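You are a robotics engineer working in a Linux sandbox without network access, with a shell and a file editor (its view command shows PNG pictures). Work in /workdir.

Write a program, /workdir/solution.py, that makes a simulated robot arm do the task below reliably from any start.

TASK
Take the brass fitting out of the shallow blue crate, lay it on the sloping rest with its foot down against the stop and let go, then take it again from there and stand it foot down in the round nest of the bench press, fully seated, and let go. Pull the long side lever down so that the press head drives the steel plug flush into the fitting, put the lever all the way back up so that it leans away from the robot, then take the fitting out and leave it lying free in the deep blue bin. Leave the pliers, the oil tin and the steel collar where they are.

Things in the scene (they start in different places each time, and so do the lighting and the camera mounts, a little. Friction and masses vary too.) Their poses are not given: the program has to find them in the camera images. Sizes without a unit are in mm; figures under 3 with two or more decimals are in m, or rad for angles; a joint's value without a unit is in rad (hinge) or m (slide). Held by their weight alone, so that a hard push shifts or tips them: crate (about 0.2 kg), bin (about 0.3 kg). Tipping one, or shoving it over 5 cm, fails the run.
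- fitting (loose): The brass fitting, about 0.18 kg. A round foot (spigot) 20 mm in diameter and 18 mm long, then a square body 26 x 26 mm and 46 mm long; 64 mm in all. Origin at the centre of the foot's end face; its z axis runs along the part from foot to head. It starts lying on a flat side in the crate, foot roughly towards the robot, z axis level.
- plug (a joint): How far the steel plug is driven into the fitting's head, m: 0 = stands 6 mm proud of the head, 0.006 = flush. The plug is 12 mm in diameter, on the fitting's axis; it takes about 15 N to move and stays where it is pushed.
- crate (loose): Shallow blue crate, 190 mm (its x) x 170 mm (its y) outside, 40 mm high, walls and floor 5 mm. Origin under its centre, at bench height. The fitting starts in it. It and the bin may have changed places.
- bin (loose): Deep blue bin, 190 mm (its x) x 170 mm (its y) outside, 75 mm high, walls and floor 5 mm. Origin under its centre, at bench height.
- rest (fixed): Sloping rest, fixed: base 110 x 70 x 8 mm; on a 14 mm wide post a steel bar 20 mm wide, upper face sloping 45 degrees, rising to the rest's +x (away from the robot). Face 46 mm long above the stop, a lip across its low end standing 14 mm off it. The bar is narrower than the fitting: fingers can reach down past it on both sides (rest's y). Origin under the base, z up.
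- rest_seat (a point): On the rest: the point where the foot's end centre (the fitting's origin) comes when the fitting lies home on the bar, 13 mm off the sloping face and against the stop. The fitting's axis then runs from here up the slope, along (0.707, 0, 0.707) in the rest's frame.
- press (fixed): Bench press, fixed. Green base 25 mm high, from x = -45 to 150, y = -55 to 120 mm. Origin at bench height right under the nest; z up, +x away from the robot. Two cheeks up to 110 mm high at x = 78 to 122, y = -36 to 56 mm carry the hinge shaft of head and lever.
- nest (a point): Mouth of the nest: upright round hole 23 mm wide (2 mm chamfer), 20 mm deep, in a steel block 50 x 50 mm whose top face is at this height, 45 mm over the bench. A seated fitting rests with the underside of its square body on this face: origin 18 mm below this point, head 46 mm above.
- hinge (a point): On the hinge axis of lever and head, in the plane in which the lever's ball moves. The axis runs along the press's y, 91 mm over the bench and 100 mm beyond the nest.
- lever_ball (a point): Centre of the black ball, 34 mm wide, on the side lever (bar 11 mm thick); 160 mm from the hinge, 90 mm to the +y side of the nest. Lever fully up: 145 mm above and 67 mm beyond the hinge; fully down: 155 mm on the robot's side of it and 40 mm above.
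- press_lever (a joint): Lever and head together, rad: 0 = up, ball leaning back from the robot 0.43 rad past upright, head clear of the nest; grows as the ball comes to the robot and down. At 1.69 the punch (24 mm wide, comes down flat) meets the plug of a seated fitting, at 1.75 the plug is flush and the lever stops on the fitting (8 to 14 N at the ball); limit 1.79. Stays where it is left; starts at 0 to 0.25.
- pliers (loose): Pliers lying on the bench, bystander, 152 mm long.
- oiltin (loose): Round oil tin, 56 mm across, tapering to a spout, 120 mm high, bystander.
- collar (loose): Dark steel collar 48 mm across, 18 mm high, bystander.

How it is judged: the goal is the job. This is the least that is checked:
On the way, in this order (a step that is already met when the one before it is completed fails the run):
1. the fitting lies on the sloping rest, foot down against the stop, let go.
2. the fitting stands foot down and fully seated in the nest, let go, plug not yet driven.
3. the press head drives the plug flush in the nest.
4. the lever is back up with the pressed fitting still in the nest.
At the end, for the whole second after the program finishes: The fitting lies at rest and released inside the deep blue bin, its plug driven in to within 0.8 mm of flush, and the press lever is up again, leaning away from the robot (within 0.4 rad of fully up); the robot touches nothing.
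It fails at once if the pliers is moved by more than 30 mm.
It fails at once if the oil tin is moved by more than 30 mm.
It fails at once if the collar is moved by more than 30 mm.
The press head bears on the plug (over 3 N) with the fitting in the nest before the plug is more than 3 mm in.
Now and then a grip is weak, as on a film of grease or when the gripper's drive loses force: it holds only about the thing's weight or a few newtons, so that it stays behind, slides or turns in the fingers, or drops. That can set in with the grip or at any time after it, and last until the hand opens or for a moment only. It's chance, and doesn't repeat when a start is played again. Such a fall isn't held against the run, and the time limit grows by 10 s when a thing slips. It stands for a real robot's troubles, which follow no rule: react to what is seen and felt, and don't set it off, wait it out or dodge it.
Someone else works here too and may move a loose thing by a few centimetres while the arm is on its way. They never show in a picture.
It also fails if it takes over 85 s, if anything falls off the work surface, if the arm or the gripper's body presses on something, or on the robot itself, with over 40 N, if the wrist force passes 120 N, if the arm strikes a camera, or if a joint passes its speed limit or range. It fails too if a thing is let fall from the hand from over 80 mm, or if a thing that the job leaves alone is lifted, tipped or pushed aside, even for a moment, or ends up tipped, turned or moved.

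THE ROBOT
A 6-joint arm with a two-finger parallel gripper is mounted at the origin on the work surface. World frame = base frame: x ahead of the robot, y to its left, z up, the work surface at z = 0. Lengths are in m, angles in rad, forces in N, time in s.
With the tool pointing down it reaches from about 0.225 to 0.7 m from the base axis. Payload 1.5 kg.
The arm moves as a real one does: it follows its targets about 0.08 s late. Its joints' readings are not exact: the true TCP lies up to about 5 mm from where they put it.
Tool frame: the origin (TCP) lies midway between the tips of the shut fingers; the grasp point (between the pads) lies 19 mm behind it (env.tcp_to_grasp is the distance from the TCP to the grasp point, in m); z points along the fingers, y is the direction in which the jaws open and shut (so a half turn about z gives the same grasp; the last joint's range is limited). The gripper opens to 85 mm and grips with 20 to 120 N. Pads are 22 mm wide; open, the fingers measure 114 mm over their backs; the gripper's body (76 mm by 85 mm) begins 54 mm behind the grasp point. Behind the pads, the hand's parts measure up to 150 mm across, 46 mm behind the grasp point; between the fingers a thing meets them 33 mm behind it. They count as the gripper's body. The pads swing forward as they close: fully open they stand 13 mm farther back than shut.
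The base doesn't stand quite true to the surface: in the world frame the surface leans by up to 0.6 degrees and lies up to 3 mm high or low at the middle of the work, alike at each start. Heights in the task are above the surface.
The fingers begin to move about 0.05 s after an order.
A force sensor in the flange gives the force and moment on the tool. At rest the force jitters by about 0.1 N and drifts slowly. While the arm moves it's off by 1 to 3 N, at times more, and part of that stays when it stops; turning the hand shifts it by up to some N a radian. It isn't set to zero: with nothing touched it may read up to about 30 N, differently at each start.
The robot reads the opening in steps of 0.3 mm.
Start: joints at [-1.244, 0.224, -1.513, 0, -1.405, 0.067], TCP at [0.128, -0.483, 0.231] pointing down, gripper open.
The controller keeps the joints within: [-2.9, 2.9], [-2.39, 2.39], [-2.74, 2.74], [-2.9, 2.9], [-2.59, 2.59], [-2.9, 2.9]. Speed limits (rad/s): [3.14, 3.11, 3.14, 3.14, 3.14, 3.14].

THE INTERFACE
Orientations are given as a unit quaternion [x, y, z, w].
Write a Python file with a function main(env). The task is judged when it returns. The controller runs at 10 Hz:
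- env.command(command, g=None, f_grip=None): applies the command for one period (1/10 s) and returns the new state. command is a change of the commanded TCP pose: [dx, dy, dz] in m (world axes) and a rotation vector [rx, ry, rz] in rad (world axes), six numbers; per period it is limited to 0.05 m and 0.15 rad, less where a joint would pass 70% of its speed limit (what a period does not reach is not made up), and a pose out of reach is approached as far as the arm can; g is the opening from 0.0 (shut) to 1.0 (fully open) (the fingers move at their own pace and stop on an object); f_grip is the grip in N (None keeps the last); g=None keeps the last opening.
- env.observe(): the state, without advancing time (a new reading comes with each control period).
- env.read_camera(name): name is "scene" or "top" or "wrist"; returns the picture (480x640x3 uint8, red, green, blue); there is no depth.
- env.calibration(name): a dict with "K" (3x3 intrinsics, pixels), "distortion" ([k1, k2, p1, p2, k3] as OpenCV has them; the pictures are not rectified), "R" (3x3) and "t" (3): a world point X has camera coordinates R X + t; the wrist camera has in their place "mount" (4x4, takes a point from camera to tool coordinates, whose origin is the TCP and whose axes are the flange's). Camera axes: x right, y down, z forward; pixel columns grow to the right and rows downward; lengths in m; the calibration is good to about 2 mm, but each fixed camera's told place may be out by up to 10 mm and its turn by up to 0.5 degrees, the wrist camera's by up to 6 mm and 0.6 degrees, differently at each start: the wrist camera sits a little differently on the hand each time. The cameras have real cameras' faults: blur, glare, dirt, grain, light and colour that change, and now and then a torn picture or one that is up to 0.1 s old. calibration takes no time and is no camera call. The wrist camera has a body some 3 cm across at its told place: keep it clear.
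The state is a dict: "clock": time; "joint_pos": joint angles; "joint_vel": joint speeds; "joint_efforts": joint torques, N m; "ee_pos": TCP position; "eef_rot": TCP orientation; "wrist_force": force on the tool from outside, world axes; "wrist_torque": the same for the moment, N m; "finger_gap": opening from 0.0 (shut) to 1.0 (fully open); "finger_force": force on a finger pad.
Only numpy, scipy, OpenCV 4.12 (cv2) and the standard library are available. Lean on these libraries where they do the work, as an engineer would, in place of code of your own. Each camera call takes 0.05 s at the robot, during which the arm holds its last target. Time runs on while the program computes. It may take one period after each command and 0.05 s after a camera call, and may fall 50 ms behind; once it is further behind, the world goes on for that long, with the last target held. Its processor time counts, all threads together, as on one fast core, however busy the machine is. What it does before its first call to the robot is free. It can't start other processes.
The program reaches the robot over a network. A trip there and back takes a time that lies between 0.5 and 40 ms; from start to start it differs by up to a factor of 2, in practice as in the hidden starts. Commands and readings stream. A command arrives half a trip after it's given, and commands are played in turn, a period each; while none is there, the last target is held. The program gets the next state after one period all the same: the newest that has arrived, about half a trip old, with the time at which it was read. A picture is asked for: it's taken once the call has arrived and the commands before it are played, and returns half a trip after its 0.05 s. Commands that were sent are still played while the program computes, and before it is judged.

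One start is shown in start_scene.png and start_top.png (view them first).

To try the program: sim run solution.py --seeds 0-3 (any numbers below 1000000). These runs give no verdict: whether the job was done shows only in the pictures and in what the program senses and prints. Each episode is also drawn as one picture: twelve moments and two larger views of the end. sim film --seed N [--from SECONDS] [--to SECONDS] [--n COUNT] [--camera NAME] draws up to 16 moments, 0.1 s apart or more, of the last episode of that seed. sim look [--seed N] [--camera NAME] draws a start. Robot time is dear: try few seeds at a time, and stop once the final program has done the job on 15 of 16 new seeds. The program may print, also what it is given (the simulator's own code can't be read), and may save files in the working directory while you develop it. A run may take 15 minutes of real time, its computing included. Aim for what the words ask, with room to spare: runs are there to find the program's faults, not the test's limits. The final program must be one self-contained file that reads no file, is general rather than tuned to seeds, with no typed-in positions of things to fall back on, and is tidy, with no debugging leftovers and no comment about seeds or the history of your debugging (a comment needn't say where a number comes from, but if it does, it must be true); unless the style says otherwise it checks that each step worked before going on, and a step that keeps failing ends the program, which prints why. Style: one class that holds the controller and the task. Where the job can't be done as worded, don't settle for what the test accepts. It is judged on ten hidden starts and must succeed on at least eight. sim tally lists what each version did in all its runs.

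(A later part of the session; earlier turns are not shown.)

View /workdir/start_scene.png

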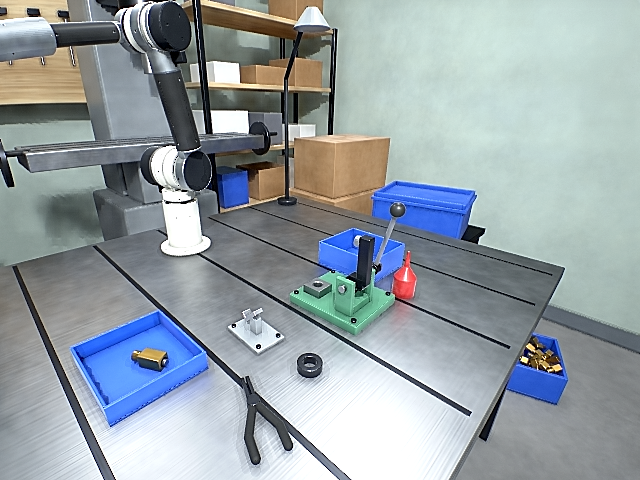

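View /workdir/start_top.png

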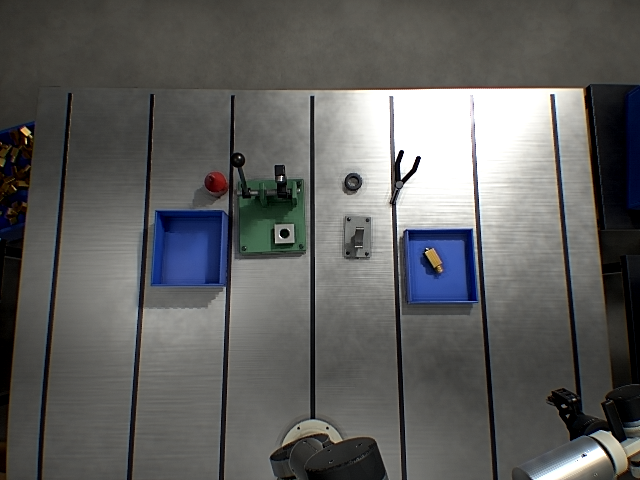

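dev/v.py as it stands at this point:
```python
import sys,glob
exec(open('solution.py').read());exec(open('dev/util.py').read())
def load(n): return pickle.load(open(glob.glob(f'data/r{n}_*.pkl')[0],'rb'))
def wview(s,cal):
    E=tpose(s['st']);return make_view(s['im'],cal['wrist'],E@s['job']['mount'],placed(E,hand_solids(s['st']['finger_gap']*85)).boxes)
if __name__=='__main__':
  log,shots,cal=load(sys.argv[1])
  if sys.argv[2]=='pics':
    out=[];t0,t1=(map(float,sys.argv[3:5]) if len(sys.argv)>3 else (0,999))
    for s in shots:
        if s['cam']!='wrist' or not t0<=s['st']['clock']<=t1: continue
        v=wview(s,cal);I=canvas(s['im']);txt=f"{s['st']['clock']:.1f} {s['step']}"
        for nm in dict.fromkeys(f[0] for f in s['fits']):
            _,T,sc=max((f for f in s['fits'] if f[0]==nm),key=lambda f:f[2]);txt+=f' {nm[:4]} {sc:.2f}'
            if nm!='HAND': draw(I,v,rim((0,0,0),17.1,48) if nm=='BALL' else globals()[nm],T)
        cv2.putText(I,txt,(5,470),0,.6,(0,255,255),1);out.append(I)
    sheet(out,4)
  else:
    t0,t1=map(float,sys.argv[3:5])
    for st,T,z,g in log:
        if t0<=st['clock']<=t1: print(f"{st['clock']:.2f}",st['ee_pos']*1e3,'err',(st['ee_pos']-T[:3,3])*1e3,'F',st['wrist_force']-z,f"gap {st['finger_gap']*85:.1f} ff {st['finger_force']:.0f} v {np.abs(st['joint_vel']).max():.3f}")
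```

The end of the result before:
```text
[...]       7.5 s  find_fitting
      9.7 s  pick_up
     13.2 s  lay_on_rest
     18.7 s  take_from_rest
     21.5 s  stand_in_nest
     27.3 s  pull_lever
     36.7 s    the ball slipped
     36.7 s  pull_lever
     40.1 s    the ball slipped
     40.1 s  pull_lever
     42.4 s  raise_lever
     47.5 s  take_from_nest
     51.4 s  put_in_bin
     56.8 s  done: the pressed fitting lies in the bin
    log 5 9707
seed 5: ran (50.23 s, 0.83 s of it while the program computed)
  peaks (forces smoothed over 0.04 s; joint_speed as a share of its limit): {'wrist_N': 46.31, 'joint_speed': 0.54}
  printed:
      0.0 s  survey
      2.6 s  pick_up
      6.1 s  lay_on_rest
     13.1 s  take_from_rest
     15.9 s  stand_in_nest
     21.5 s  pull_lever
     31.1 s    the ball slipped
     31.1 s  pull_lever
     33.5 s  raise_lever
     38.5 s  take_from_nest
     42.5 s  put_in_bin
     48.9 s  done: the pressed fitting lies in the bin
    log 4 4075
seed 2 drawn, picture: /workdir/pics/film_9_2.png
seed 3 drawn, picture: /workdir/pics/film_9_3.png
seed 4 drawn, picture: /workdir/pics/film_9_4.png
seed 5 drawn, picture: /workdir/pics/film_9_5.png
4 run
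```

```bash
cd /workdir; ls data; python3 dev/v.py 3 log 16.2 19.6; echo;python3 dev/v.py 3 log 22.7 36 | awk 'NR%1==0' | cut -c1-110; python3 dev/v.py 5 pics 0 42
```

View /workdir/m.png

```bash
cd /workdir; sim film --seed 3 --from 15 --to 58 --n 16 --camera wrist
```

```text
p1.pkl
r0_24184.pkl
r1_16555.pkl
r2_3897.pkl
r3_16555.pkl
r4_4075.pkl
r5_9707.pkl
16.21 [518.89  71.63 102.94] err [-7.15  2.47  1.65] F [0.49 0.08 0.23] gap 25.1 ff 71 v 0.285
16.31 [527.23  69.47 101.22] err [-3.22  1.03  0.47] F [0.41 0.61 1.06] gap 25.1 ff 71 v 0.163
16.41 [530.62  68.21 100.35] err [-0.6 -0.1 -0.3] F [0.16 0.14 0.17] gap 25.1 ff 71 v 0.038
16.51 [531.39  68.12 100.4 ] err [ 0.07 -0.2   2.55] F [-0.32 -0.09  0.59] gap 25.1 ff 71 v 0.061
16.61 [532.64  69.04  99.36] err [1.35 0.68 4.31] F [-0.77  0.58  0.39] gap 25.1 ff 71 v 0.072
16.71 [533.86  69.47  97.62] err [2.78 1.22 5.37] F [-0.26 -0.18  0.65] gap 25.1 ff 71 v 0.077
16.81 [533.36  69.22  94.42] err [2.67 1.14 4.97] F [ 0.09 -0.44  0.53] gap 25.1 ff 71 v 0.069
16.91 [531.73  68.35  90.35] err [1.36 0.4  3.7 ] F [ 0.11 -0.58  1.63] gap 25.1 ff 71 v 0.077
17.01 [530.99  67.89  87.07] err [ 0.69 -0.06  3.22] F [0.32 0.16 0.26] gap 25.1 ff 71 v 0.076
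17.11 [530.78  67.8   84.1 ] err [ 0.44 -0.22  3.04] F [-0.16  0.36  0.43] gap 25.1 ff 71 v 0.076
17.21 [530.55  67.77  81.34] err [ 0.13 -0.33  1.48] F [-0.61  0.36  0.1 ] gap 25.1 ff 71 v 0.037
17.31 [530.55  67.77  80.01] err [ 0.03 -0.41  1.35] F [-0.12  0.16  0.51] gap 25.1 ff 71 v 0.032
17.41 [530.8   67.86  79.08] err [ 0.18 -0.41  1.63] F [-0.43  0.53  0.4 ] gap 25.1 ff 71 v 0.035
17.51 [530.85  67.89  77.86] err [ 0.16 -0.46  1.6 ] F [ 0.11 -0.08  0.14] gap 25.1 ff 71 v 0.032
17.61 [530.85  67.91  76.57] err [ 0.1  -0.51  1.52] F [-0.05 -0.11  0.77] gap 25.1 ff 71 v 0.035
17.71 [530.88  67.94  75.33] err [ 0.07 -0.54  1.48] F [ 0.2  -0.71  0.4 ] gap 25.1 ff 71 v 0.033
17.81 [530.94  67.98  74.13] err [ 0.07 -0.56  1.47] F [-0.23  0.18  0.8 ] gap 25.1 ff 71 v 0.033
17.91 [530.99  68.03  72.91] err [ 0.07 -0.56  1.46] F [-0.49 -0.09  1.04] gap 25.1 ff 71 v 0.035
18.01 [531.1   68.11  71.61] err [ 0.14 -0.54  2.15] F [-0.32 -0.11  0.98] gap 25.1 ff 71 v 0.048
18.11 [531.12  68.18  69.61] err [ 0.14 -0.5   2.16] F [-0.17  0.34  0.86] gap 25.1 ff 71 v 0.052
18.21 [531.04  68.23  67.44] err [ 0.02 -0.48  1.99] F [0.07 0.01 1.08] gap 25.1 ff 71 v 0.053
18.31 [530.95  68.28  65.58] err [-0.1  -0.45  0.93] F [0.17 0.62 1.1 ] gap 25.1 ff 71 v 0.027
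18.41 [531.02  68.34  64.81] err [-0.07 -0.41  0.95] F [0.13 0.62 1.29] gap 25.1 ff 71 v 0.025
18.51 [531.23  68.43  64.27] err [ 0.1  -0.31  1.22] F [-0.11  0.56  0.41] gap 25.1 ff 71 v 0.020
18.61 [531.24  68.47  63.48] err [ 0.1  -0.26  1.23] F [-0.51  0.26  0.72] gap 25.1 ff 71 v 0.019
18.71 [531.21  68.51  62.64] err [ 0.06 -0.21  1.18] F [-0.05  0.4   0.9 ] gap 25.1 ff 71 v 0.022
18.81 [531.2   68.55  61.82] err [ 0.04 -0.15  1.17] F [-0.11  0.21  0.9 ] gap 25.1 ff 71 v 0.021
18.91 [531.31  68.61  61.14] err [ 0.15 -0.06  1.29] F [-0.55 -0.27  4.38] gap 25.1 ff 71 v 0.030
19.01 [532.03  68.89  61.12] err [0.87 0.25 2.07] F [-1.82 -0.09  8.52] gap 25.1 ff 72 v 0.027
19.11 [532.36  69.02  61.12] err [ 1.2   0.39 -0.  ] F [-1.47 -0.24 10.22] gap 25.1 ff 72 v 0.002
19.21 [532.26  68.99  61.  ] err [ 1.1   0.36 -0.12] F [-0.16  0.3   3.07] gap 29.7 ff 0 v 0.017
19.31 [532.24  68.99  60.99] err [ 1.09  0.36 -0.14] F [-0.06  0.27  2.85] gap 44.3 ff 0 v 0.008
19.41 [531.6   68.8   60.62] err [ 0.45  0.17 -0.5 ] F [-0.16 -0.    2.24] gap 51.9 ff 0 v 0.028
19.51 [530.74  68.45  60.5 ] err [ 1.04 -0.23 -3.46] F [0.27 0.21 1.83] gap 51.9 ff 0 v 0.075

22.79 [680.79 153.33 227.26] err [0.46 0.22 0.56] F [-0.29  2.12  3.9 ] gap 31.0 ff 72 v 0.003
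22.89 [680.79 153.33 227.2 ] err [1.98 0.18 0.01] F [0.35 2.46 9.02] gap 31.0 ff 72 v 0.028
22.99 [680.94 153.3  227.2 ] err [ 5.14 -0.01 -1.08] F [6.44 5.95 7.25] gap 31.0 ff 72 v 0.082
23.09 [678.48 153.27 227.99] err [ 7.26 -0.33 -1.75] F [ 7.29 12.46  7.2 ] gap 31.0 ff 72 v 0.141
23.19 [673.52 153.43 229.37] err [ 8.47 -0.71 -2.07] F [7.98 9.26 7.22] gap 31.0 ff 72 v 0.196
23.29 [667.06 153.58 230.94] err [ 9.85 -1.07 -2.21] F [7.59 9.43 6.43] gap 31.0 ff 72 v 0.253
23.39 [659.05 153.76 232.51] err [11.35 -1.44 -2.1 ] F [8.7  9.21 4.95] gap 31.0 ff 72 v 0.313
23.49 [649.23 153.99 233.79] err [12.74 -1.81 -1.71] F [8.54 7.51 5.48] gap 31.0 ff 72 v 0.373
23.59 [637.74 154.26 234.52] err [13.3  -2.12 -1.05] F [8.89 7.35 5.43] gap 31.0 ff 72 v 0.418
23.69 [625.51 154.56 234.41] err [13.09 -2.38 -0.3 ] F [7.3  6.3  5.45] gap 31.0 ff 72 v 0.423
23.79 [613.38 154.87 233.41] err [12.89 -2.61  0.48] F [7.18 5.87 5.81] gap 31.0 ff 72 v 0.425
23.89 [601.45 155.18 231.52] err [12.72 -2.81  1.27] F [6.52 5.19 5.35] gap 31.0 ff 72 v 0.423
23.99 [589.71 155.49 228.77] err [12.5  -2.98  2.09] F [5.26 4.39 5.35] gap 31.0 ff 72 v 0.423
24.09 [578.24 155.8  225.17] err [12.25 -3.1   2.94] F [4.95 4.17 6.71] gap 31.0 ff 72 v 0.417
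24.19 [567.08 156.11 220.74] err [11.94 -3.23  3.77] F [4.84 2.63 7.88] gap 31.0 ff 72 v 0.411
24.29 [556.26 156.42 215.49] err [11.55 -3.31  4.6 ] F [2.68 2.83 8.38] gap 31.0 ff 73 v 0.403
24.39 [545.82 156.73 209.43] err [11.08 -3.4   5.35] F [2.31 1.91 9.36] gap 31.0 ff 73 v 0.397
24.49 [535.8  157.03 202.55] err [10.49 -3.46  6.01] F [ 1.61  1.45 10.46] gap 31.2 ff 73 v 0.390
24.59 [526.23 157.32 194.86] err [ 9.78 -3.51  6.54] F [-0.01  1.55 11.16] gap 31.2 ff 73 v 0.379
24.69 [517.19 157.61 186.39] err [ 8.98 -3.54  6.91] F [-2.52  0.36 11.09] gap 31.2 ff 74 v 0.363
24.79 [508.77 157.88 177.21] err [ 8.15 -3.55  7.15] F [-2.42  0.74 10.33] gap 31.2 ff 74 v 0.348
24.89 [501.08 158.14 167.41] err [ 7.29 -3.55  7.35] F [-1.84  0.98  9.77] gap 31.2 ff 74 v 0.330
24.99 [494.33 158.37 157.41] err [ 5.62 -3.52  6.02] F [-1.99  2.41  7.97] gap 31.2 ff 74 v 0.276
25.09 [489.42 158.55 148.95] err [ 3.92 -3.48  3.8 ] F [-1.54  0.87  7.11] gap 31.2 ff 74 v 0.188
25.19 [486.43 158.67 143.14] err [ 3.   -3.44  2.47] F [-0.66  1.32  6.36] gap 31.2 ff 74 v 0.123
25.29 [484.7  158.75 139.46] err [ 2.62 -3.41  1.95] F [-0.85  1.31  5.73] gap 31.2 ff 74 v 0.089
25.39 [483.6  158.8  136.99] err [ 2.43 -3.4   1.72] F [-0.74  1.03  6.43] gap 31.2 ff 74 v 0.061
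25.49 [482.9  158.84 135.33] err [ 2.34 -3.38  1.64] F [-1.05  0.31  6.83] gap 31.2 ff 74 v 0.047
25.59 [482.47 158.86 134.35] err [ 1.92 -3.36  0.65] F [-0.15  0.64  6.2 ] gap 31.2 ff 74 v 0.012
25.75 [482.46 158.87 134.27] err [ 2.31 -3.36  1.64] F [-1.23  0.2   7.45] gap 31.2 ff 74 v 0.024
25.85 [482.12 158.88 133.43] err [ 2.36 -3.37  1.85] F [-0.77  0.66  7.01] gap 31.2 ff 74 v 0.029
25.95 [481.79 158.9  132.61] err [ 2.42 -3.36  2.1 ] F [-0.2   0.45  6.52] gap 31.2 ff 74 v 0.025
26.05 [481.48 158.92 131.83] err [ 2.5  -3.36  2.39] F [0.36 0.27 6.71] gap 31.2 ff 74 v 0.027
26.15 [481.19 158.94 131.05] err [ 2.57 -3.35  2.68] F [ 0.18 -0.02  6.21] gap 31.2 ff 74 v 0.028
26.25 [480.89 158.96 130.28] err [ 2.64 -3.35  2.98] F [-0.03 -0.36  6.23] gap 31.2 ff 74 v 0.026
26.35 [480.61 158.98 129.53] err [ 2.72 -3.34  3.31] F [ 0.17 -0.46  6.06] gap 31.2 ff 74 v 0.025
26.45 [480.35 158.99 128.8 ] err [ 2.81 -3.34  3.65] F [-0.11 -0.77  5.97] gap 31.2 ff 74 v 0.029
26.55 [479.97 159.02 127.78] err [ 2.77 -3.33  3.71] F [-0.51 -1.11  5.64] gap 31.2 ff 74 v 0.027
26.65 [479.48 159.03 126.45] err [ 2.61 -3.33  3.45] F [-0.87 -0.87  6.21] gap 31.2 ff 74 v 0.026
26.75 [479.08 159.05 125.31] err [ 2.54 -3.32  3.4 ] F [-1.27 -1.03  6.8 ] gap 31.2 ff 74 v 0.030
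26.85 [478.7  159.08 124.2 ] err [ 2.48 -3.31  3.38] F [-1.11 -0.92  6.93] gap 31.2 ff 74 v 0.030
26.95 [478.31 159.09 123.06] err [ 2.41 -3.31  3.33] F [-1.82 -0.41  6.57] gap 31.2 ff 74 v 0.025
27.05 [478.08 159.12 122.21] err [ 2.48 -3.29  3.57] F [-5.34 -0.61 13.56] gap 31.2 ff 75 v 0.017
27.15 [478.06 159.14 121.98] err [ 2.92 -3.27  4.38] F [-7.91 -1.88 17.76] gap 31.2 ff 75 v 0.022
27.25 [477.84 159.16 121.29] err [ 3.27 -3.23  4.72] F [-6.61 -1.98 17.85] gap 31.2 ff 75 v 0.030
27.35 [477.6  159.18 120.48] err [ 3.55 -3.17  4.96] F [-5.41 -2.24 16.6 ] gap 31.2 ff 75 v 0.033
27.45 [477.37 159.2  119.72] err [ 3.78 -3.12  5.25] F [-4.62 -2.26 16.77] gap 31.2 ff 75 v 0.033
27.55 [477.07 159.2  118.75] err [ 3.91 -3.09  5.36] F [-4.14 -2.23 16.82] gap 31.2 ff 75 v 0.031
27.65 [476.7  159.22 117.53] err [ 3.94 -3.05  5.22] F [-3.72 -1.9  16.81] gap 31.2 ff 75 v 0.032
27.75 [476.41 159.24 116.48] err [ 4.02 -3.    5.26] F [-2.87 -1.58 16.38] gap 31.2 ff 75 v 0.030
27.85 [476.09 159.25 115.39] err [ 4.04 -2.99  5.28] F [-2.8  -1.79 16.15] gap 31.2 ff 75 v 0.031
27.95 [475.8  159.27 114.3 ] err [ 4.06 -2.96  5.29] F [-2.91 -1.29 16.35] gap 31.2 ff 75 v 0.029
28.05 [475.51 159.29 113.22] err [ 4.08 -2.94  5.32] F [-3.11 -1.58 15.86] gap 31.2 ff 75 v 0.028
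28.15 [475.4  159.32 112.5 ] err [ 4.27 -2.9   5.7 ] F [-7.82 -1.98 26.24] gap 31.2 ff 76 v 0.020
28.25 [475.44 159.35 112.4 ] err [ 4.83 -2.83  6.68] F [-11.77  -4.    34.26] gap 31.2 ff 77 v 0.019
28.35 [475.02 159.39 111.22] err [ 4.4  -2.79  5.5 ] F [-0.03  1.46  0.9 ] gap 35.8 ff 0 v 0.057
28.45 [472.44 158.07 107.43] err [ 1.82 -4.11  1.71] F [1.05 0.52 0.42] gap 50.4 ff 0 v 0.020
28.55 [471.84 158.73 106.67] err [ 1.23 -3.45  0.95] F [1.18 0.07 1.  ] gap 61.9 ff 0 v 0.021
28.65 [471.1  160.16 106.38] err [ 1.58 -2.06 -2.35] F [ 1.74 -0.33  0.66] gap 61.9 ff 0 v 0.030
28.75 [468.88 161.15 107.61] err [ 2.54 -1.18 -9.86] F [ 1.72  0.6  -0.6 ] gap 61.9 ff 0 v 0.239
28.85 [463.86 160.82 116.58] err [  2.29  -1.67 -13.99] F [1.33 0.65 0.07] gap 61.9 ff 0 v 0.336
28.95 [458.5  160.79 129.37] err [  1.01  -1.85 -12.43] F [0.81 0.1  0.4 ] gap 61.9 ff 0 v 0.304
29.05 [454.87 161.08 140.06] err [-0.68 -1.63 -7.09] F [ 1.13 -0.58  0.8 ] gap 61.9 ff 0 v 0.183
29.15 [454.53 161.95 146.45] err [-0.7  -0.77 -1.56] F [0.97 0.01 1.02] gap 61.9 ff 0 v 0.052
29.25 [454.63 162.14 147.54] err [-0.61 -0.58 -0.47] F [ 0.64 -0.2   0.01] gap 61.9 ff 0 v 0.011
29.41 [454.4  162.02 148.4 ] err [-0.78 -0.39 -4.89] F [ 0.63 -0.19 -0.55] gap 61.9 ff 0 v 0.119
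29.51 [454.19 161.91 154.23] err [-0.89  0.05 -8.3 ] F [ 0.86  0.42 -0.2 ] gap 61.9 ff 0 v 0.219
29.61 [454.69 162.2  164.79] err [-0.3   0.88 -6.88] F [0.88 0.06 0.17] gap 61.9 ff 0 v 0.232
29.71 [455.13 162.47 174.23] err [ 0.19  1.42 -1.9 ] F [0.19 0.32 0.96] gap 61.9 ff 0 v 0.133
29.81 [455.07 162.47 177.94] err [0.13 1.43 1.6 ] F [0.56 0.16 0.58] gap 61.9 ff 0 v 0.025
29.97 [454.95 162.18 177.91] err [-0.63  1.2   3.38] F [-0.2  -0.05  0.26] gap 61.9 ff 0 v 0.018
30.07 [455.59 161.3  177.33] err [-1.85  0.52  8.08] F [ 0.18 -0.08  0.02] gap 61.9 ff 0 v 0.104
30.17 [459.66 162.37 172.9 ] err [-0.93  1.92 12.61] F [-0.35  0.83  1.9 ] gap 61.9 ff 0 v 0.250
30.27 [462.61 161.92 161.51] err [-1.89  1.88 12.33] F [-0.13  0.14  1.08] gap 61.9 ff 0 v 0.291
30.37 [465.79 160.41 148.08] err [-2.69  0.78 10.2 ] F [ 0.25 -0.03  0.44] gap 61.9 ff 0 v 0.302
30.47 [469.51 159.5  135.85] err [-2.79  0.27  8.82] F [-0.02 -0.57  0.34] gap 61.9 ff 0 v 0.292
30.57 [472.99 158.88 125.19] err [-2.19 -0.05  6.35] F [ 0.56 -0.22 -0.35] gap 61.9 ff 0 v 0.226
30.67 [475.39 158.43 117.51] err [-1.36 -0.33  3.12] F [0.07 0.24 0.62] gap 61.9 ff 0 v 0.133
30.77 [476.69 158.29 113.93] err [-0.46 -0.43  0.67] F [0.67 0.21 0.48] gap 61.9 ff 0 v 0.042
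30.87 [477.19 158.42 113.55] err [ 0.04 -0.3   0.31] F [0.29 0.3  0.74] gap 61.9 ff 0 v 0.010
30.97 [477.23 158.42 113.56] err [ 0.07 -0.3   0.32] F [ 0.19 -0.06  0.4 ] gap 57.3 ff 0 v 0.002
31.07 [477.24 158.41 113.57] err [ 0.08 -0.31  0.33] F [0.26 0.22 0.31] gap 42.7 ff 0 v 0.005
31.17 [477.36 159.08 113.8 ] err [0.2  0.36 0.56] F [-25.02  14.02  25.03] gap 31.2 ff 70 v 0.014
31.27 [477.35 159.08 113.81] err [0.2  0.36 0.57] F [-24.45  13.62  24.45] gap 31.2 ff 70 v 0.002
31.43 [477.34 159.1  113.81] err [ 1.33 -0.06  1.44] F [-23.54  12.17  24.18] gap 31.2 ff 69 v 0.033
31.52 [477.29 159.19 113.69] err [ 2.38 -0.36  2.22] F [-18.45   7.11  32.  ] gap 31.2 ff 70 v 0.035
31.62 [477.31 159.21 113.66] err [ 3.38 -0.57  3.13] F [-17.04   4.79  34.5 ] gap 31.2 ff 70 v 0.036
31.73 [477.27 159.19 113.75] err [ 3.67 -0.72  1.47] F [-8.81  4.49 24.91] gap 31.2 ff 69 v 0.013
31.82 [477.22 159.16 114.02] err [ 3.2  -0.84 -1.51] F [2.05 5.16 4.42] gap 31.2 ff 69 v 0.011
31.93 [477.21 159.08 114.53] err [ 1.92 -0.91 -5.7 ] F [13.31  7.89 -7.37] gap 31.2 ff 70 v 0.048
32.02 [478.04 159.07 117.77] err [ 0.47 -1.06 -8.55] F [ 19.34   3.36 -10.81] gap 31.2 ff 71 v 0.170
32.12 [479.85 158.98 123.69] err [ -1.04  -1.15 -10.03] F [ 17.58   0.86 -12.22] gap 31.2 ff 71 v 0.203
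32.23 [482.17 158.85 130.34] err [ -3.    -1.16 -12.06] F [ 13.77   2.74 -12.11] gap 31.2 ff 71 v 0.234
32.33 [485.27 158.67 138.1 ] err [ -5.36  -1.22 -14.14] F [  9.57   4.71 -11.62] gap 31.2 ff 71 v 0.265
32.42 [489.91 158.47 147.93] err [ -7.17  -1.32 -14.46] F [  4.76   3.64 -10.71] gap 31.2 ff 71 v 0.296
32.52 [496.71 158.24 159.84] err [ -7.43  -1.38 -12.24] F [  5.39   2.74 -10.86] gap 31.2 ff 71 v 0.321
32.62 [503.81 157.99 170.21] err [ -8.11  -1.41 -10.97] F [  1.53   1.83 -10.15] gap 31.2 ff 71 v 0.338
32.73 [510.75 157.76 178.8 ] err [ -9.53  -1.37 -10.93] F [-4.19  2.8  -5.16] gap 31.2 ff 71 v 0.353
32.83 [518.72 157.51 187.28] err [-10.44  -1.3  -10.45] F [-7.87  2.55 -1.84] gap 31.2 ff 71 v 0.373
32.92 [527.75 157.24 195.55] err [-10.87  -1.25  -9.5 ] F [-10.18   0.97   1.33] gap 31.2 ff 72 v 0.387
33.02 [537.53 156.95 203.22] err [-11.02  -1.19  -8.5 ] F [-10.16   1.21   2.96] gap 31.2 ff 72 v 0.400
33.12 [547.89 156.65 210.16] err [-11.07  -1.14  -7.49] F [-11.19   0.68   3.18] gap 31.2 ff 72 v 0.408
33.23 [558.7  156.34 216.28] err [-11.08  -1.08  -6.52] F [-9.49  0.23  3.43] gap 31.2 ff 72 v 0.415
33.33 [569.92 156.02 221.56] err [-11.07  -1.    -5.52] F [-8.49  1.73  3.79] gap 31.2 ff 72 v 0.420
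33.42 [581.49 155.7  225.98] err [-11.02  -0.93  -4.52] F [-8.66  1.41  5.03] gap 31.2 ff 73 v 0.425
33.52 [593.33 155.38 229.52] err [-10.92  -0.85  -3.55] F [-8.82  0.83  5.1 ] gap 31.2 ff 73 v 0.428
33.62 [605.36 155.07 232.14] err [-10.8   -0.76  -2.59] F [-7.65  1.08  5.49] gap 31.2 ff 73 v 0.431
33.73 [617.54 154.75 233.86] err [-10.64  -0.67  -1.62] F [-6.99  1.    5.51] gap 31.2 ff 73 v 0.432
33.83 [629.79 154.45 234.65] err [-10.44  -0.57  -0.65] F [-6.61  2.04  6.34] gap 31.2 ff 73 v 0.430
33.92 [642.05 154.14 234.53] err [-10.18  -0.48   0.29] F [-6.32  1.7   5.44] gap 31.2 ff 73 v 0.422
34.02 [654.25 153.85 233.5 ] err [-9.88 -0.37  1.26] F [-4.91  1.82  5.99] gap 31.2 ff 73 v 0.421
34.12 [665.9  153.58 231.63] err [-7.29 -0.34  1.53] F [-4.01  2.67  8.1 ] gap 31.2 ff 74 v 0.351
34.23 [674.8  153.38 229.62] err [-4.69 -0.37  1.25] F [-3.23  2.89  8.06] gap 31.2 ff 74 v 0.247
34.33 [680.73 153.25 227.96] err [-3.12 -0.4   0.93] F [-2.94  2.84  8.21] gap 31.2 ff 74 v 0.168
34.42 [684.76 153.15 226.7 ] err [-2.15 -0.43  0.65] F [-3.26  2.64  8.17] gap 31.2 ff 74 v 0.116
34.52 [687.54 153.09 225.77] err [-1.5  -0.46  0.42] F [-2.88  2.46  7.21] gap 31.2 ff 74 v 0.079
34.62 [689.49 153.05 225.07] err [-1.04 -0.47  0.22] F [-3.37  2.86  7.37] gap 31.2 ff 74 v 0.059
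34.73 [690.89 153.01 224.57] err [-1.02 -0.5   0.19] F [-2.66  2.4   6.88] gap 31.2 ff 74 v 0.048
34.83 [692.23 152.99 224.06] err [-1.05 -0.5   0.19] F [-2.97  2.34  6.8 ] gap 31.2 ff 74 v 0.048
34.92 [693.54 152.96 223.55] err [-1.09 -0.51  0.2 ] F [-3.56  1.84  6.91] gap 31.2 ff 74 v 0.045
35.02 [694.93 152.93 223.01] err [-1.06 -0.51  0.2 ] F [-3.51  2.43  6.34] gap 31.2 ff 74 v 0.046
35.12 [696.28 152.9  222.46] err [-1.06 -0.5   0.21] F [-3.38  2.49  6.22] gap 31.2 ff 74 v 0.047
35.23 [697.6  152.87 221.9 ] err [-1.07 -0.5   0.23] F [-2.77  2.54  6.84] gap 31.2 ff 74 v 0.048
35.33 [698.99 152.84 221.31] err [-1.02 -0.51  0.2 ] F [-2.59  2.55  6.53] gap 31.2 ff 74 v 0.046
35.42 [700.3  152.81 220.72] err [-1.06 -0.52  0.2 ] F [-3.13  2.28  6.71] gap 31.2 ff 74 v 0.048
35.52 [701.64 152.78 220.13] err [-1.04 -0.52  0.21] F [-3.14  2.71  6.41] gap 31.2 ff 74 v 0.047
35.62 [702.42 152.77 219.71] err [-1.58 -0.51  0.41] F [-9.95  2.43 12.59] gap 31.2 ff 75 v 0.057
35.73 [702.67 152.55 219.  ] err [-1.33 -0.73 -0.3 ] F [0.1  0.46 0.09] gap 35.8 ff 0 v 0.028
35.83 [702.78 151.53 217.32] err [-1.22 -1.74 -1.98] F [0.56 0.27 0.82] gap 50.4 ff 0 v 0.012
35.92 [703.43 151.86 217.95] err [-0.58 -1.41 -1.36] F [0.44 0.18 0.4 ] gap 61.9 ff 0 v 0.032
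```

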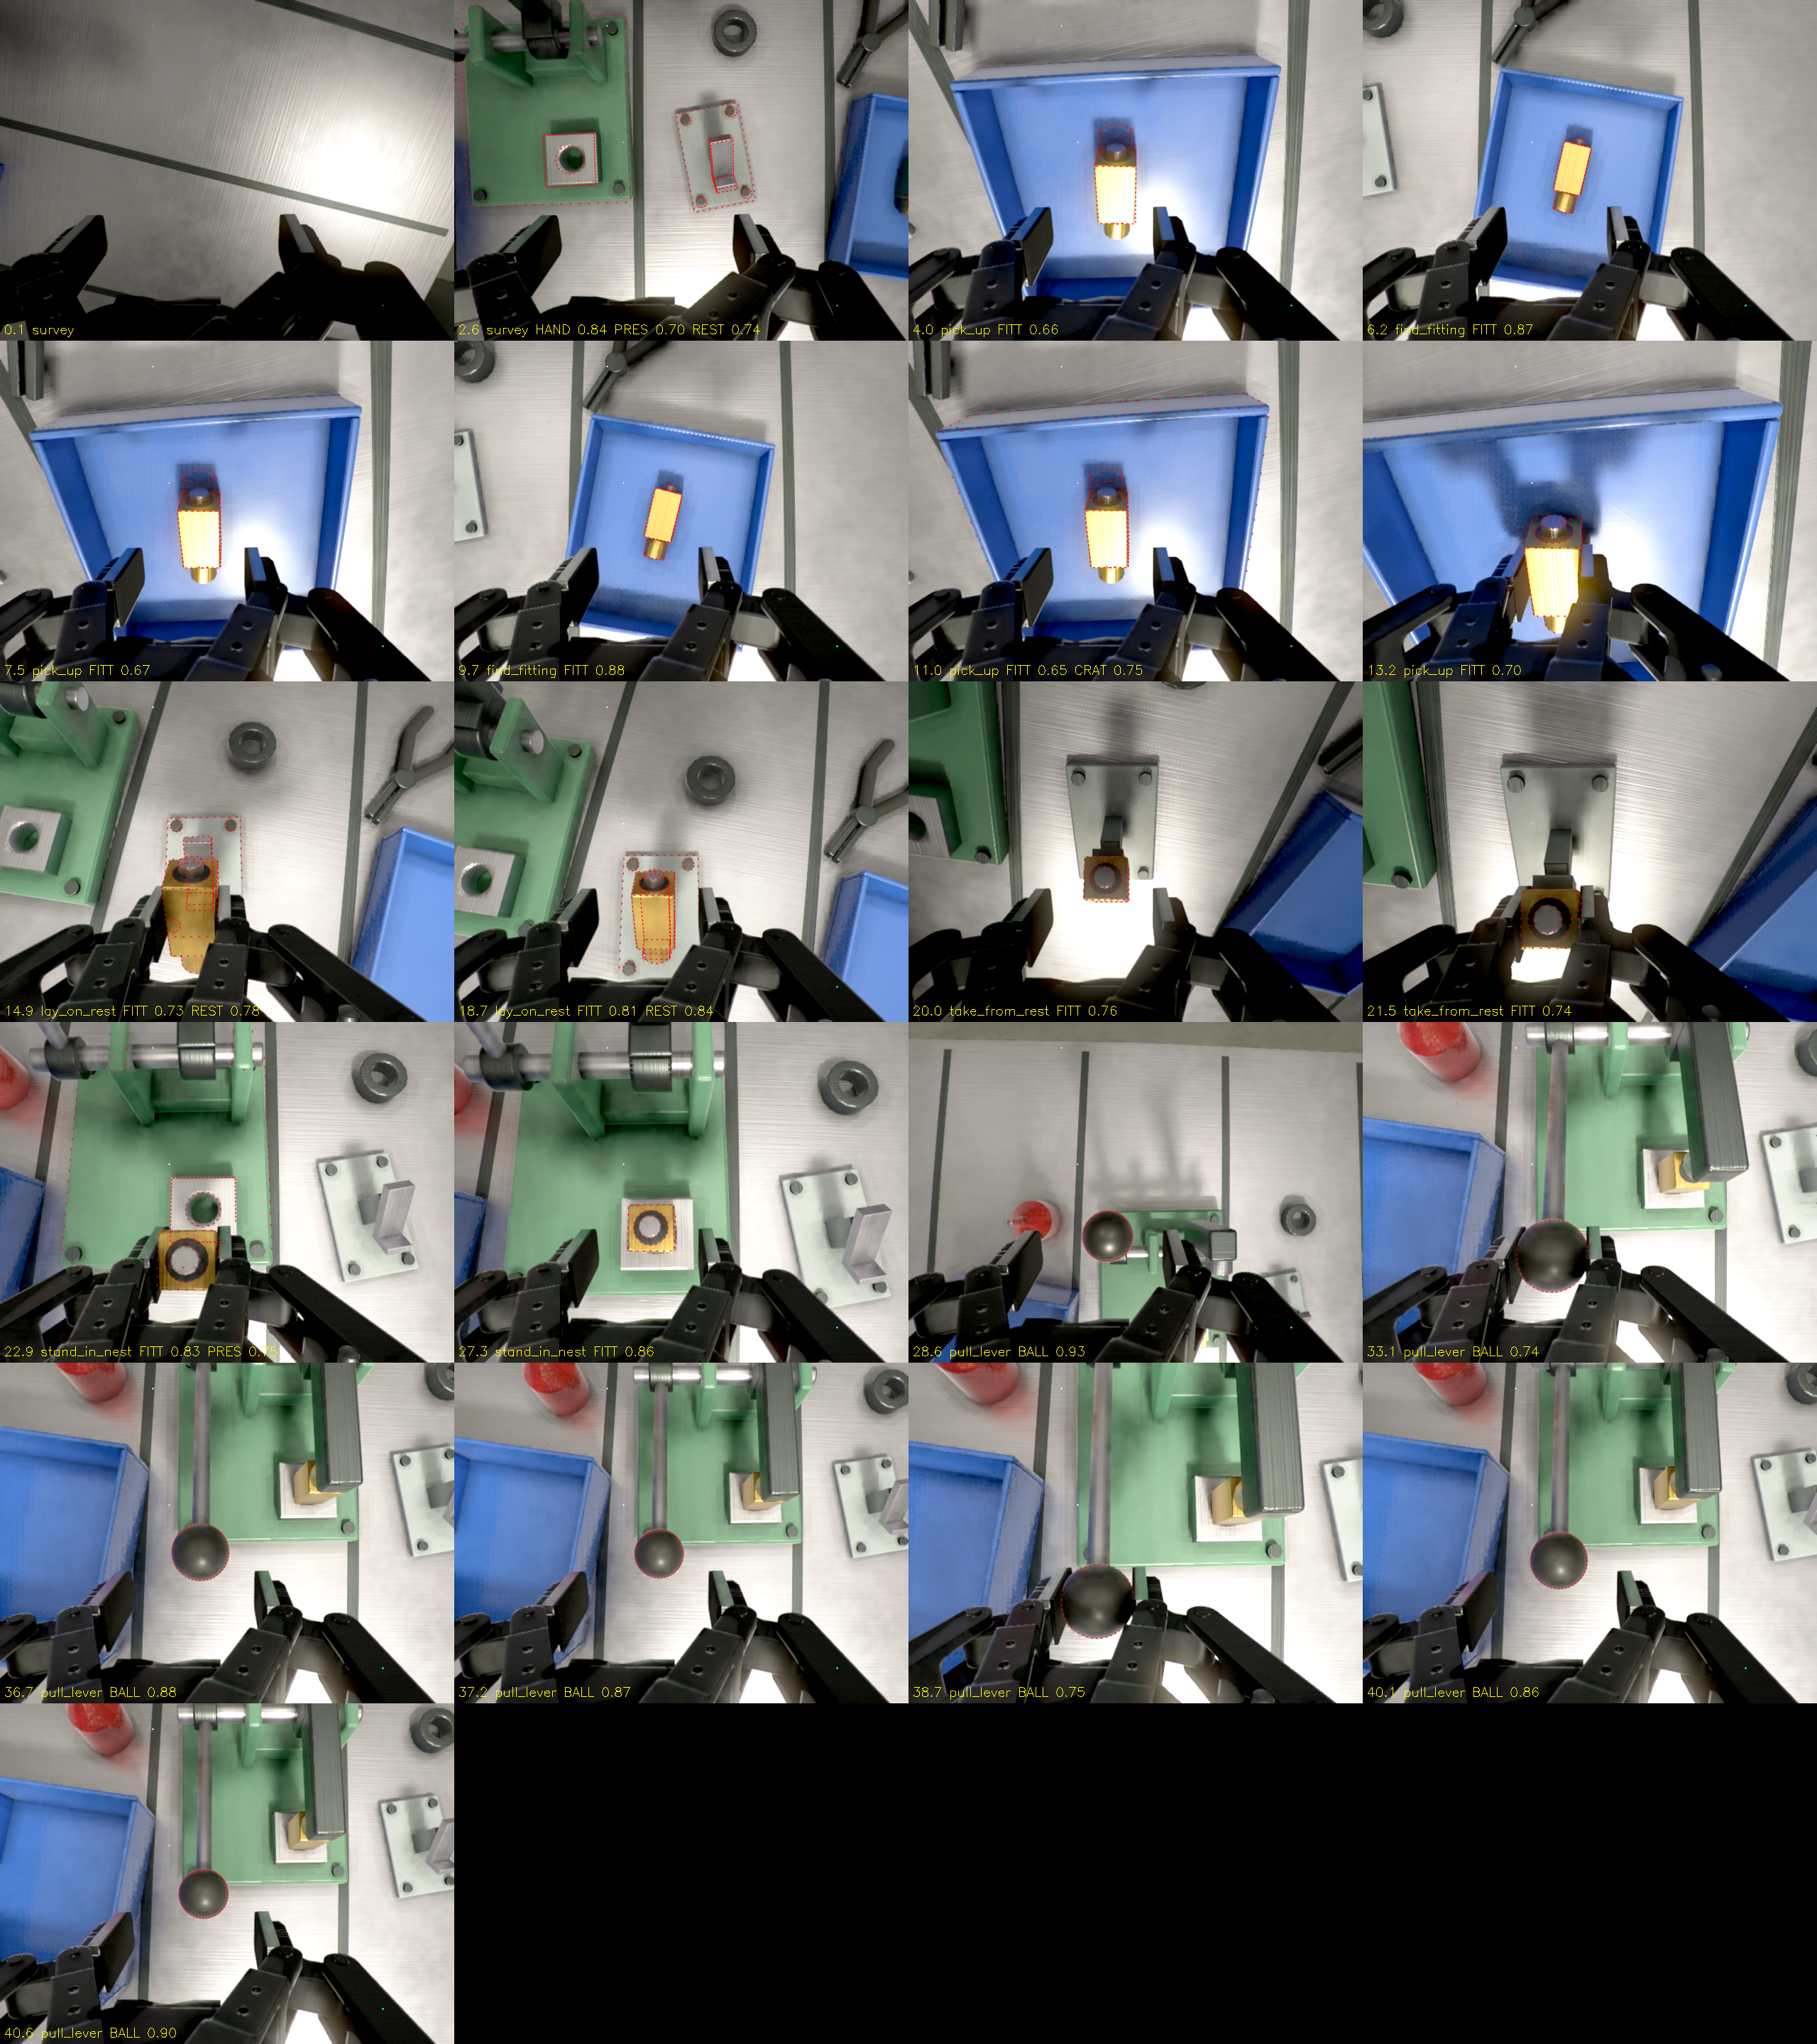

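```text
picture: /workdir/pics/part_0_3.png
```

View /workdir/pics/part_0_3.png

```bash
cd /workdir; sim film --seed 3 --from 15.3 --to 24.3 --n 16 --camera wrist; python3 dev/v.py 4 log 8.4 13.2|cut -c1-110
```

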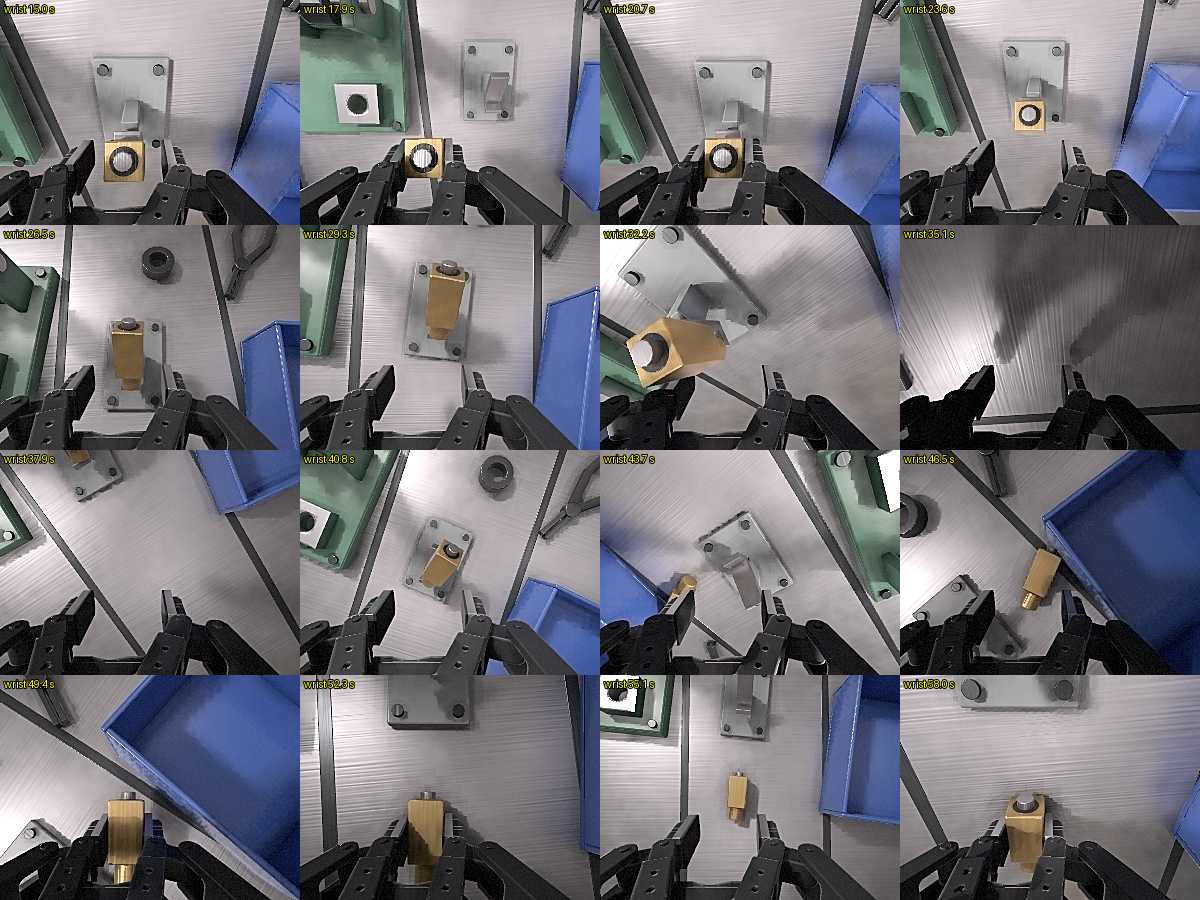

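```text
picture: /workdir/pics/part_1_3.png
8.49 [516.83 -83.87 107.72] err [-0.75  1.05  0.97] F [-0.02  0.13 -0.23] gap 24.6 ff 70 v 0.025
8.59 [517.66 -84.43 107.82] err [-2.74  0.64  3.51] F [-0.28  0.49  1.08] gap 24.6 ff 70 v 0.068
8.69 [518.85 -84.67 103.49] err [-6.33  0.66  3.33] F [-0.51 -0.82 -0.09] gap 24.6 ff 70 v 0.203
8.79 [524.76 -85.3   98.95] err [-6.35  0.36  3.93] F [-0.27 -0.46  0.94] gap 24.6 ff 70 v 0.273
8.89 [531.76 -86.01  93.86] err [-5.39 -0.02  4.07] F [-0.24 -0.58  0.88] gap 24.6 ff 70 v 0.277
8.99 [538.05 -86.61  88.4 ] err [-5.07 -0.3   3.79] F [-0.88 -0.82  0.78] gap 24.6 ff 70 v 0.261
9.09 [543.95 -87.18  83.41] err [-4.18 -0.59  3.14] F [-0.77 -0.11  0.78] gap 24.6 ff 70 v 0.224
9.19 [548.6  -87.62  79.4 ] err [-2.63 -0.86  1.82] F [ 0.   -0.49  0.81] gap 24.6 ff 70 v 0.149
9.29 [551.22 -87.87  77.11] err [-1.15 -1.05  0.52] F [-0.19 -0.72  0.52] gap 24.6 ff 70 v 0.063
9.39 [552.14 -87.96  76.63] err [-0.33 -1.13  0.12] F [-0.45 -0.73  0.95] gap 24.6 ff 70 v 0.006
9.49 [552.26 -87.97  76.72] err [-0.37 -1.71  0.27] F [-0.51 -0.58  1.22] gap 24.6 ff 70 v 0.003
9.59 [552.42 -87.89  76.81] err [-0.32 -2.2   0.46] F [-0.69 -0.93  1.16] gap 24.6 ff 70 v 0.041
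9.69 [552.69 -86.95  76.88] err [-0.05 -1.26  0.53] F [-0.21 -0.5   0.69] gap 24.6 ff 70 v 0.018
9.79 [552.78 -86.38  76.88] err [-0.41 -0.69  1.07] F [ 0.2  -0.01 -0.15] gap 24.6 ff 70 v 0.021
9.89 [553.14 -86.22  76.53] err [-0.49 -0.44  1.27] F [-0.52  0.15  0.13] gap 24.6 ff 70 v 0.023
9.99 [553.77 -86.16  75.91] err [-0.3  -0.27  1.19] F [ 0.08 -0.31 -0.22] gap 24.6 ff 70 v 0.029
10.09 [554.25 -86.23  75.25] err [-0.26 -0.21  1.07] F [-0.05  0.12 -0.26] gap 24.6 ff 70 v 0.024
10.19 [554.68 -86.31  74.64] err [-0.28 -0.17  0.99] F [ 0.2  -0.01 -0.49] gap 24.6 ff 70 v 0.023
10.29 [555.16 -86.4   74.1 ] err [-0.27 -0.15  0.97] F [-0.24 -0.09 -0.64] gap 24.6 ff 70 v 0.022
10.39 [555.65 -86.5   73.6 ] err [-0.25 -0.14  0.98] F [ 0.06 -0.06 -0.13] gap 24.6 ff 70 v 0.025
10.49 [556.15 -86.59  73.1 ] err [-0.24 -0.15  0.99] F [-0.35  0.58 -0.36] gap 24.6 ff 70 v 0.024
10.59 [556.63 -86.68  72.59] err [-0.23 -0.16  1.  ] F [-0.19  0.19 -0.56] gap 24.6 ff 70 v 0.022
10.69 [557.03 -86.74  72.28] err [-0.3  -0.15  1.19] F [-13.03   2.06  13.84] gap 24.6 ff 73 v 0.012
10.79 [557.09 -86.75  72.25] err [ 0.5  -0.19  0.42] F [-18.79   2.55  19.84] gap 24.6 ff 74 v 0.002
10.89 [557.09 -86.75  72.25] err [ 1.94 -0.33  0.12] F [-19.27   2.46  19.88] gap 24.6 ff 74 v 0.002
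10.99 [557.16 -86.77  72.49] err [ 3.46 -0.49  0.03] F [-8.97  0.19  6.48] gap 24.6 ff 72 v 0.014
11.09 [556.8  -86.72  72.88] err [ 3.97 -0.48  0.69] F [ 0.38  0.05 -0.27] gap 24.6 ff 70 v 0.032
11.19 [554.94 -86.39  72.36] err [ 2.99 -0.21  0.42] F [ 0.58 -0.08 -0.55] gap 24.6 ff 70 v 0.062
11.29 [553.03 -86.04  72.06] err [1.86 0.12 0.48] F [ 0.1   0.28 -0.35] gap 24.6 ff 70 v 0.047
11.39 [551.92 -85.82  72.  ] err [1.4  0.37 0.89] F [ 0.57  0.23 -0.61] gap 24.6 ff 70 v 0.031
11.49 [551.07 -85.63  71.65] err [1.13 0.61 1.09] F [ 0.27  0.33 -0.6 ] gap 24.6 ff 70 v 0.024
11.59 [550.33 -85.46  71.06] err [0.94 0.86 1.09] F [ 0.75  0.37 -0.3 ] gap 24.6 ff 70 v 0.019
11.69 [549.7  -85.3   70.42] err [0.84 1.12 1.06] F [ 0.1  -0.04  0.47] gap 24.6 ff 70 v 0.018
11.79 [549.41 -85.55  70.07] err [1.09 0.99 1.32] F [0.32 0.12 0.61] gap 24.6 ff 70 v 0.024
11.89 [549.37 -86.2   70.04] err [1.58 0.41 1.88] F [2.05 0.29 1.88] gap 24.6 ff 70 v 0.025
11.99 [549.35 -86.66  70.  ] err [ 2.1  -0.07  2.44] F [3.62 0.97 3.7 ] gap 24.6 ff 71 v 0.026
12.09 [549.33 -86.83  69.99] err [-0.18 -0.13  0.16] F [4.55 1.13 3.86] gap 24.6 ff 71 v 0.002
12.19 [548.68 -86.7   69.5 ] err [-0.83  0.01 -0.33] F [0.47 0.52 0.99] gap 29.2 ff 0 v 0.109
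12.29 [547.5  -86.38  68.79] err [-2.02  0.33 -1.04] F [-0.18 -0.02  1.44] gap 43.7 ff 0 v 0.007
12.39 [547.45 -86.34  68.81] err [-2.07  0.37 -1.03] F [ 0.37 -0.21  1.34] gap 51.9 ff 0 v 0.015
12.49 [548.05 -86.47  69.59] err [-1.46  0.24 -3.44] F [0.23 0.15 1.18] gap 51.9 ff 0 v 0.073
12.59 [547.81 -86.53  72.86] err [-1.71  0.17 -9.03] F [ 0.01 -0.23  0.46] gap 51.9 ff 0 v 0.204
12.69 [548.4  -86.71  83.09] err [ -1.12  -0.   -10.19] F [-0.1   0.04  0.2 ] gap 51.9 ff 0 v 0.277
12.79 [549.64 -86.97  96.05] err [ 0.12 -0.26 -5.85] F [ 0.11 -0.09  1.76] gap 51.9 ff 0 v 0.230
12.89 [550.38 -87.12 104.8 ] err [ 0.86 -0.42  0.09] F [ 0.3  -0.04  1.26] gap 51.9 ff 0 v 0.099
12.99 [550.07 -87.1  106.57] err [ 0.56 -0.39  1.73] F [-0.11  0.03  0.9 ] gap 51.9 ff 0 v 0.017
13.16 [549.26 -87.09 106.65] err [-0.55 -0.35  1.81] F [-0.41  0.32  0.01] gap 51.9 ff 0 v 0.239
```

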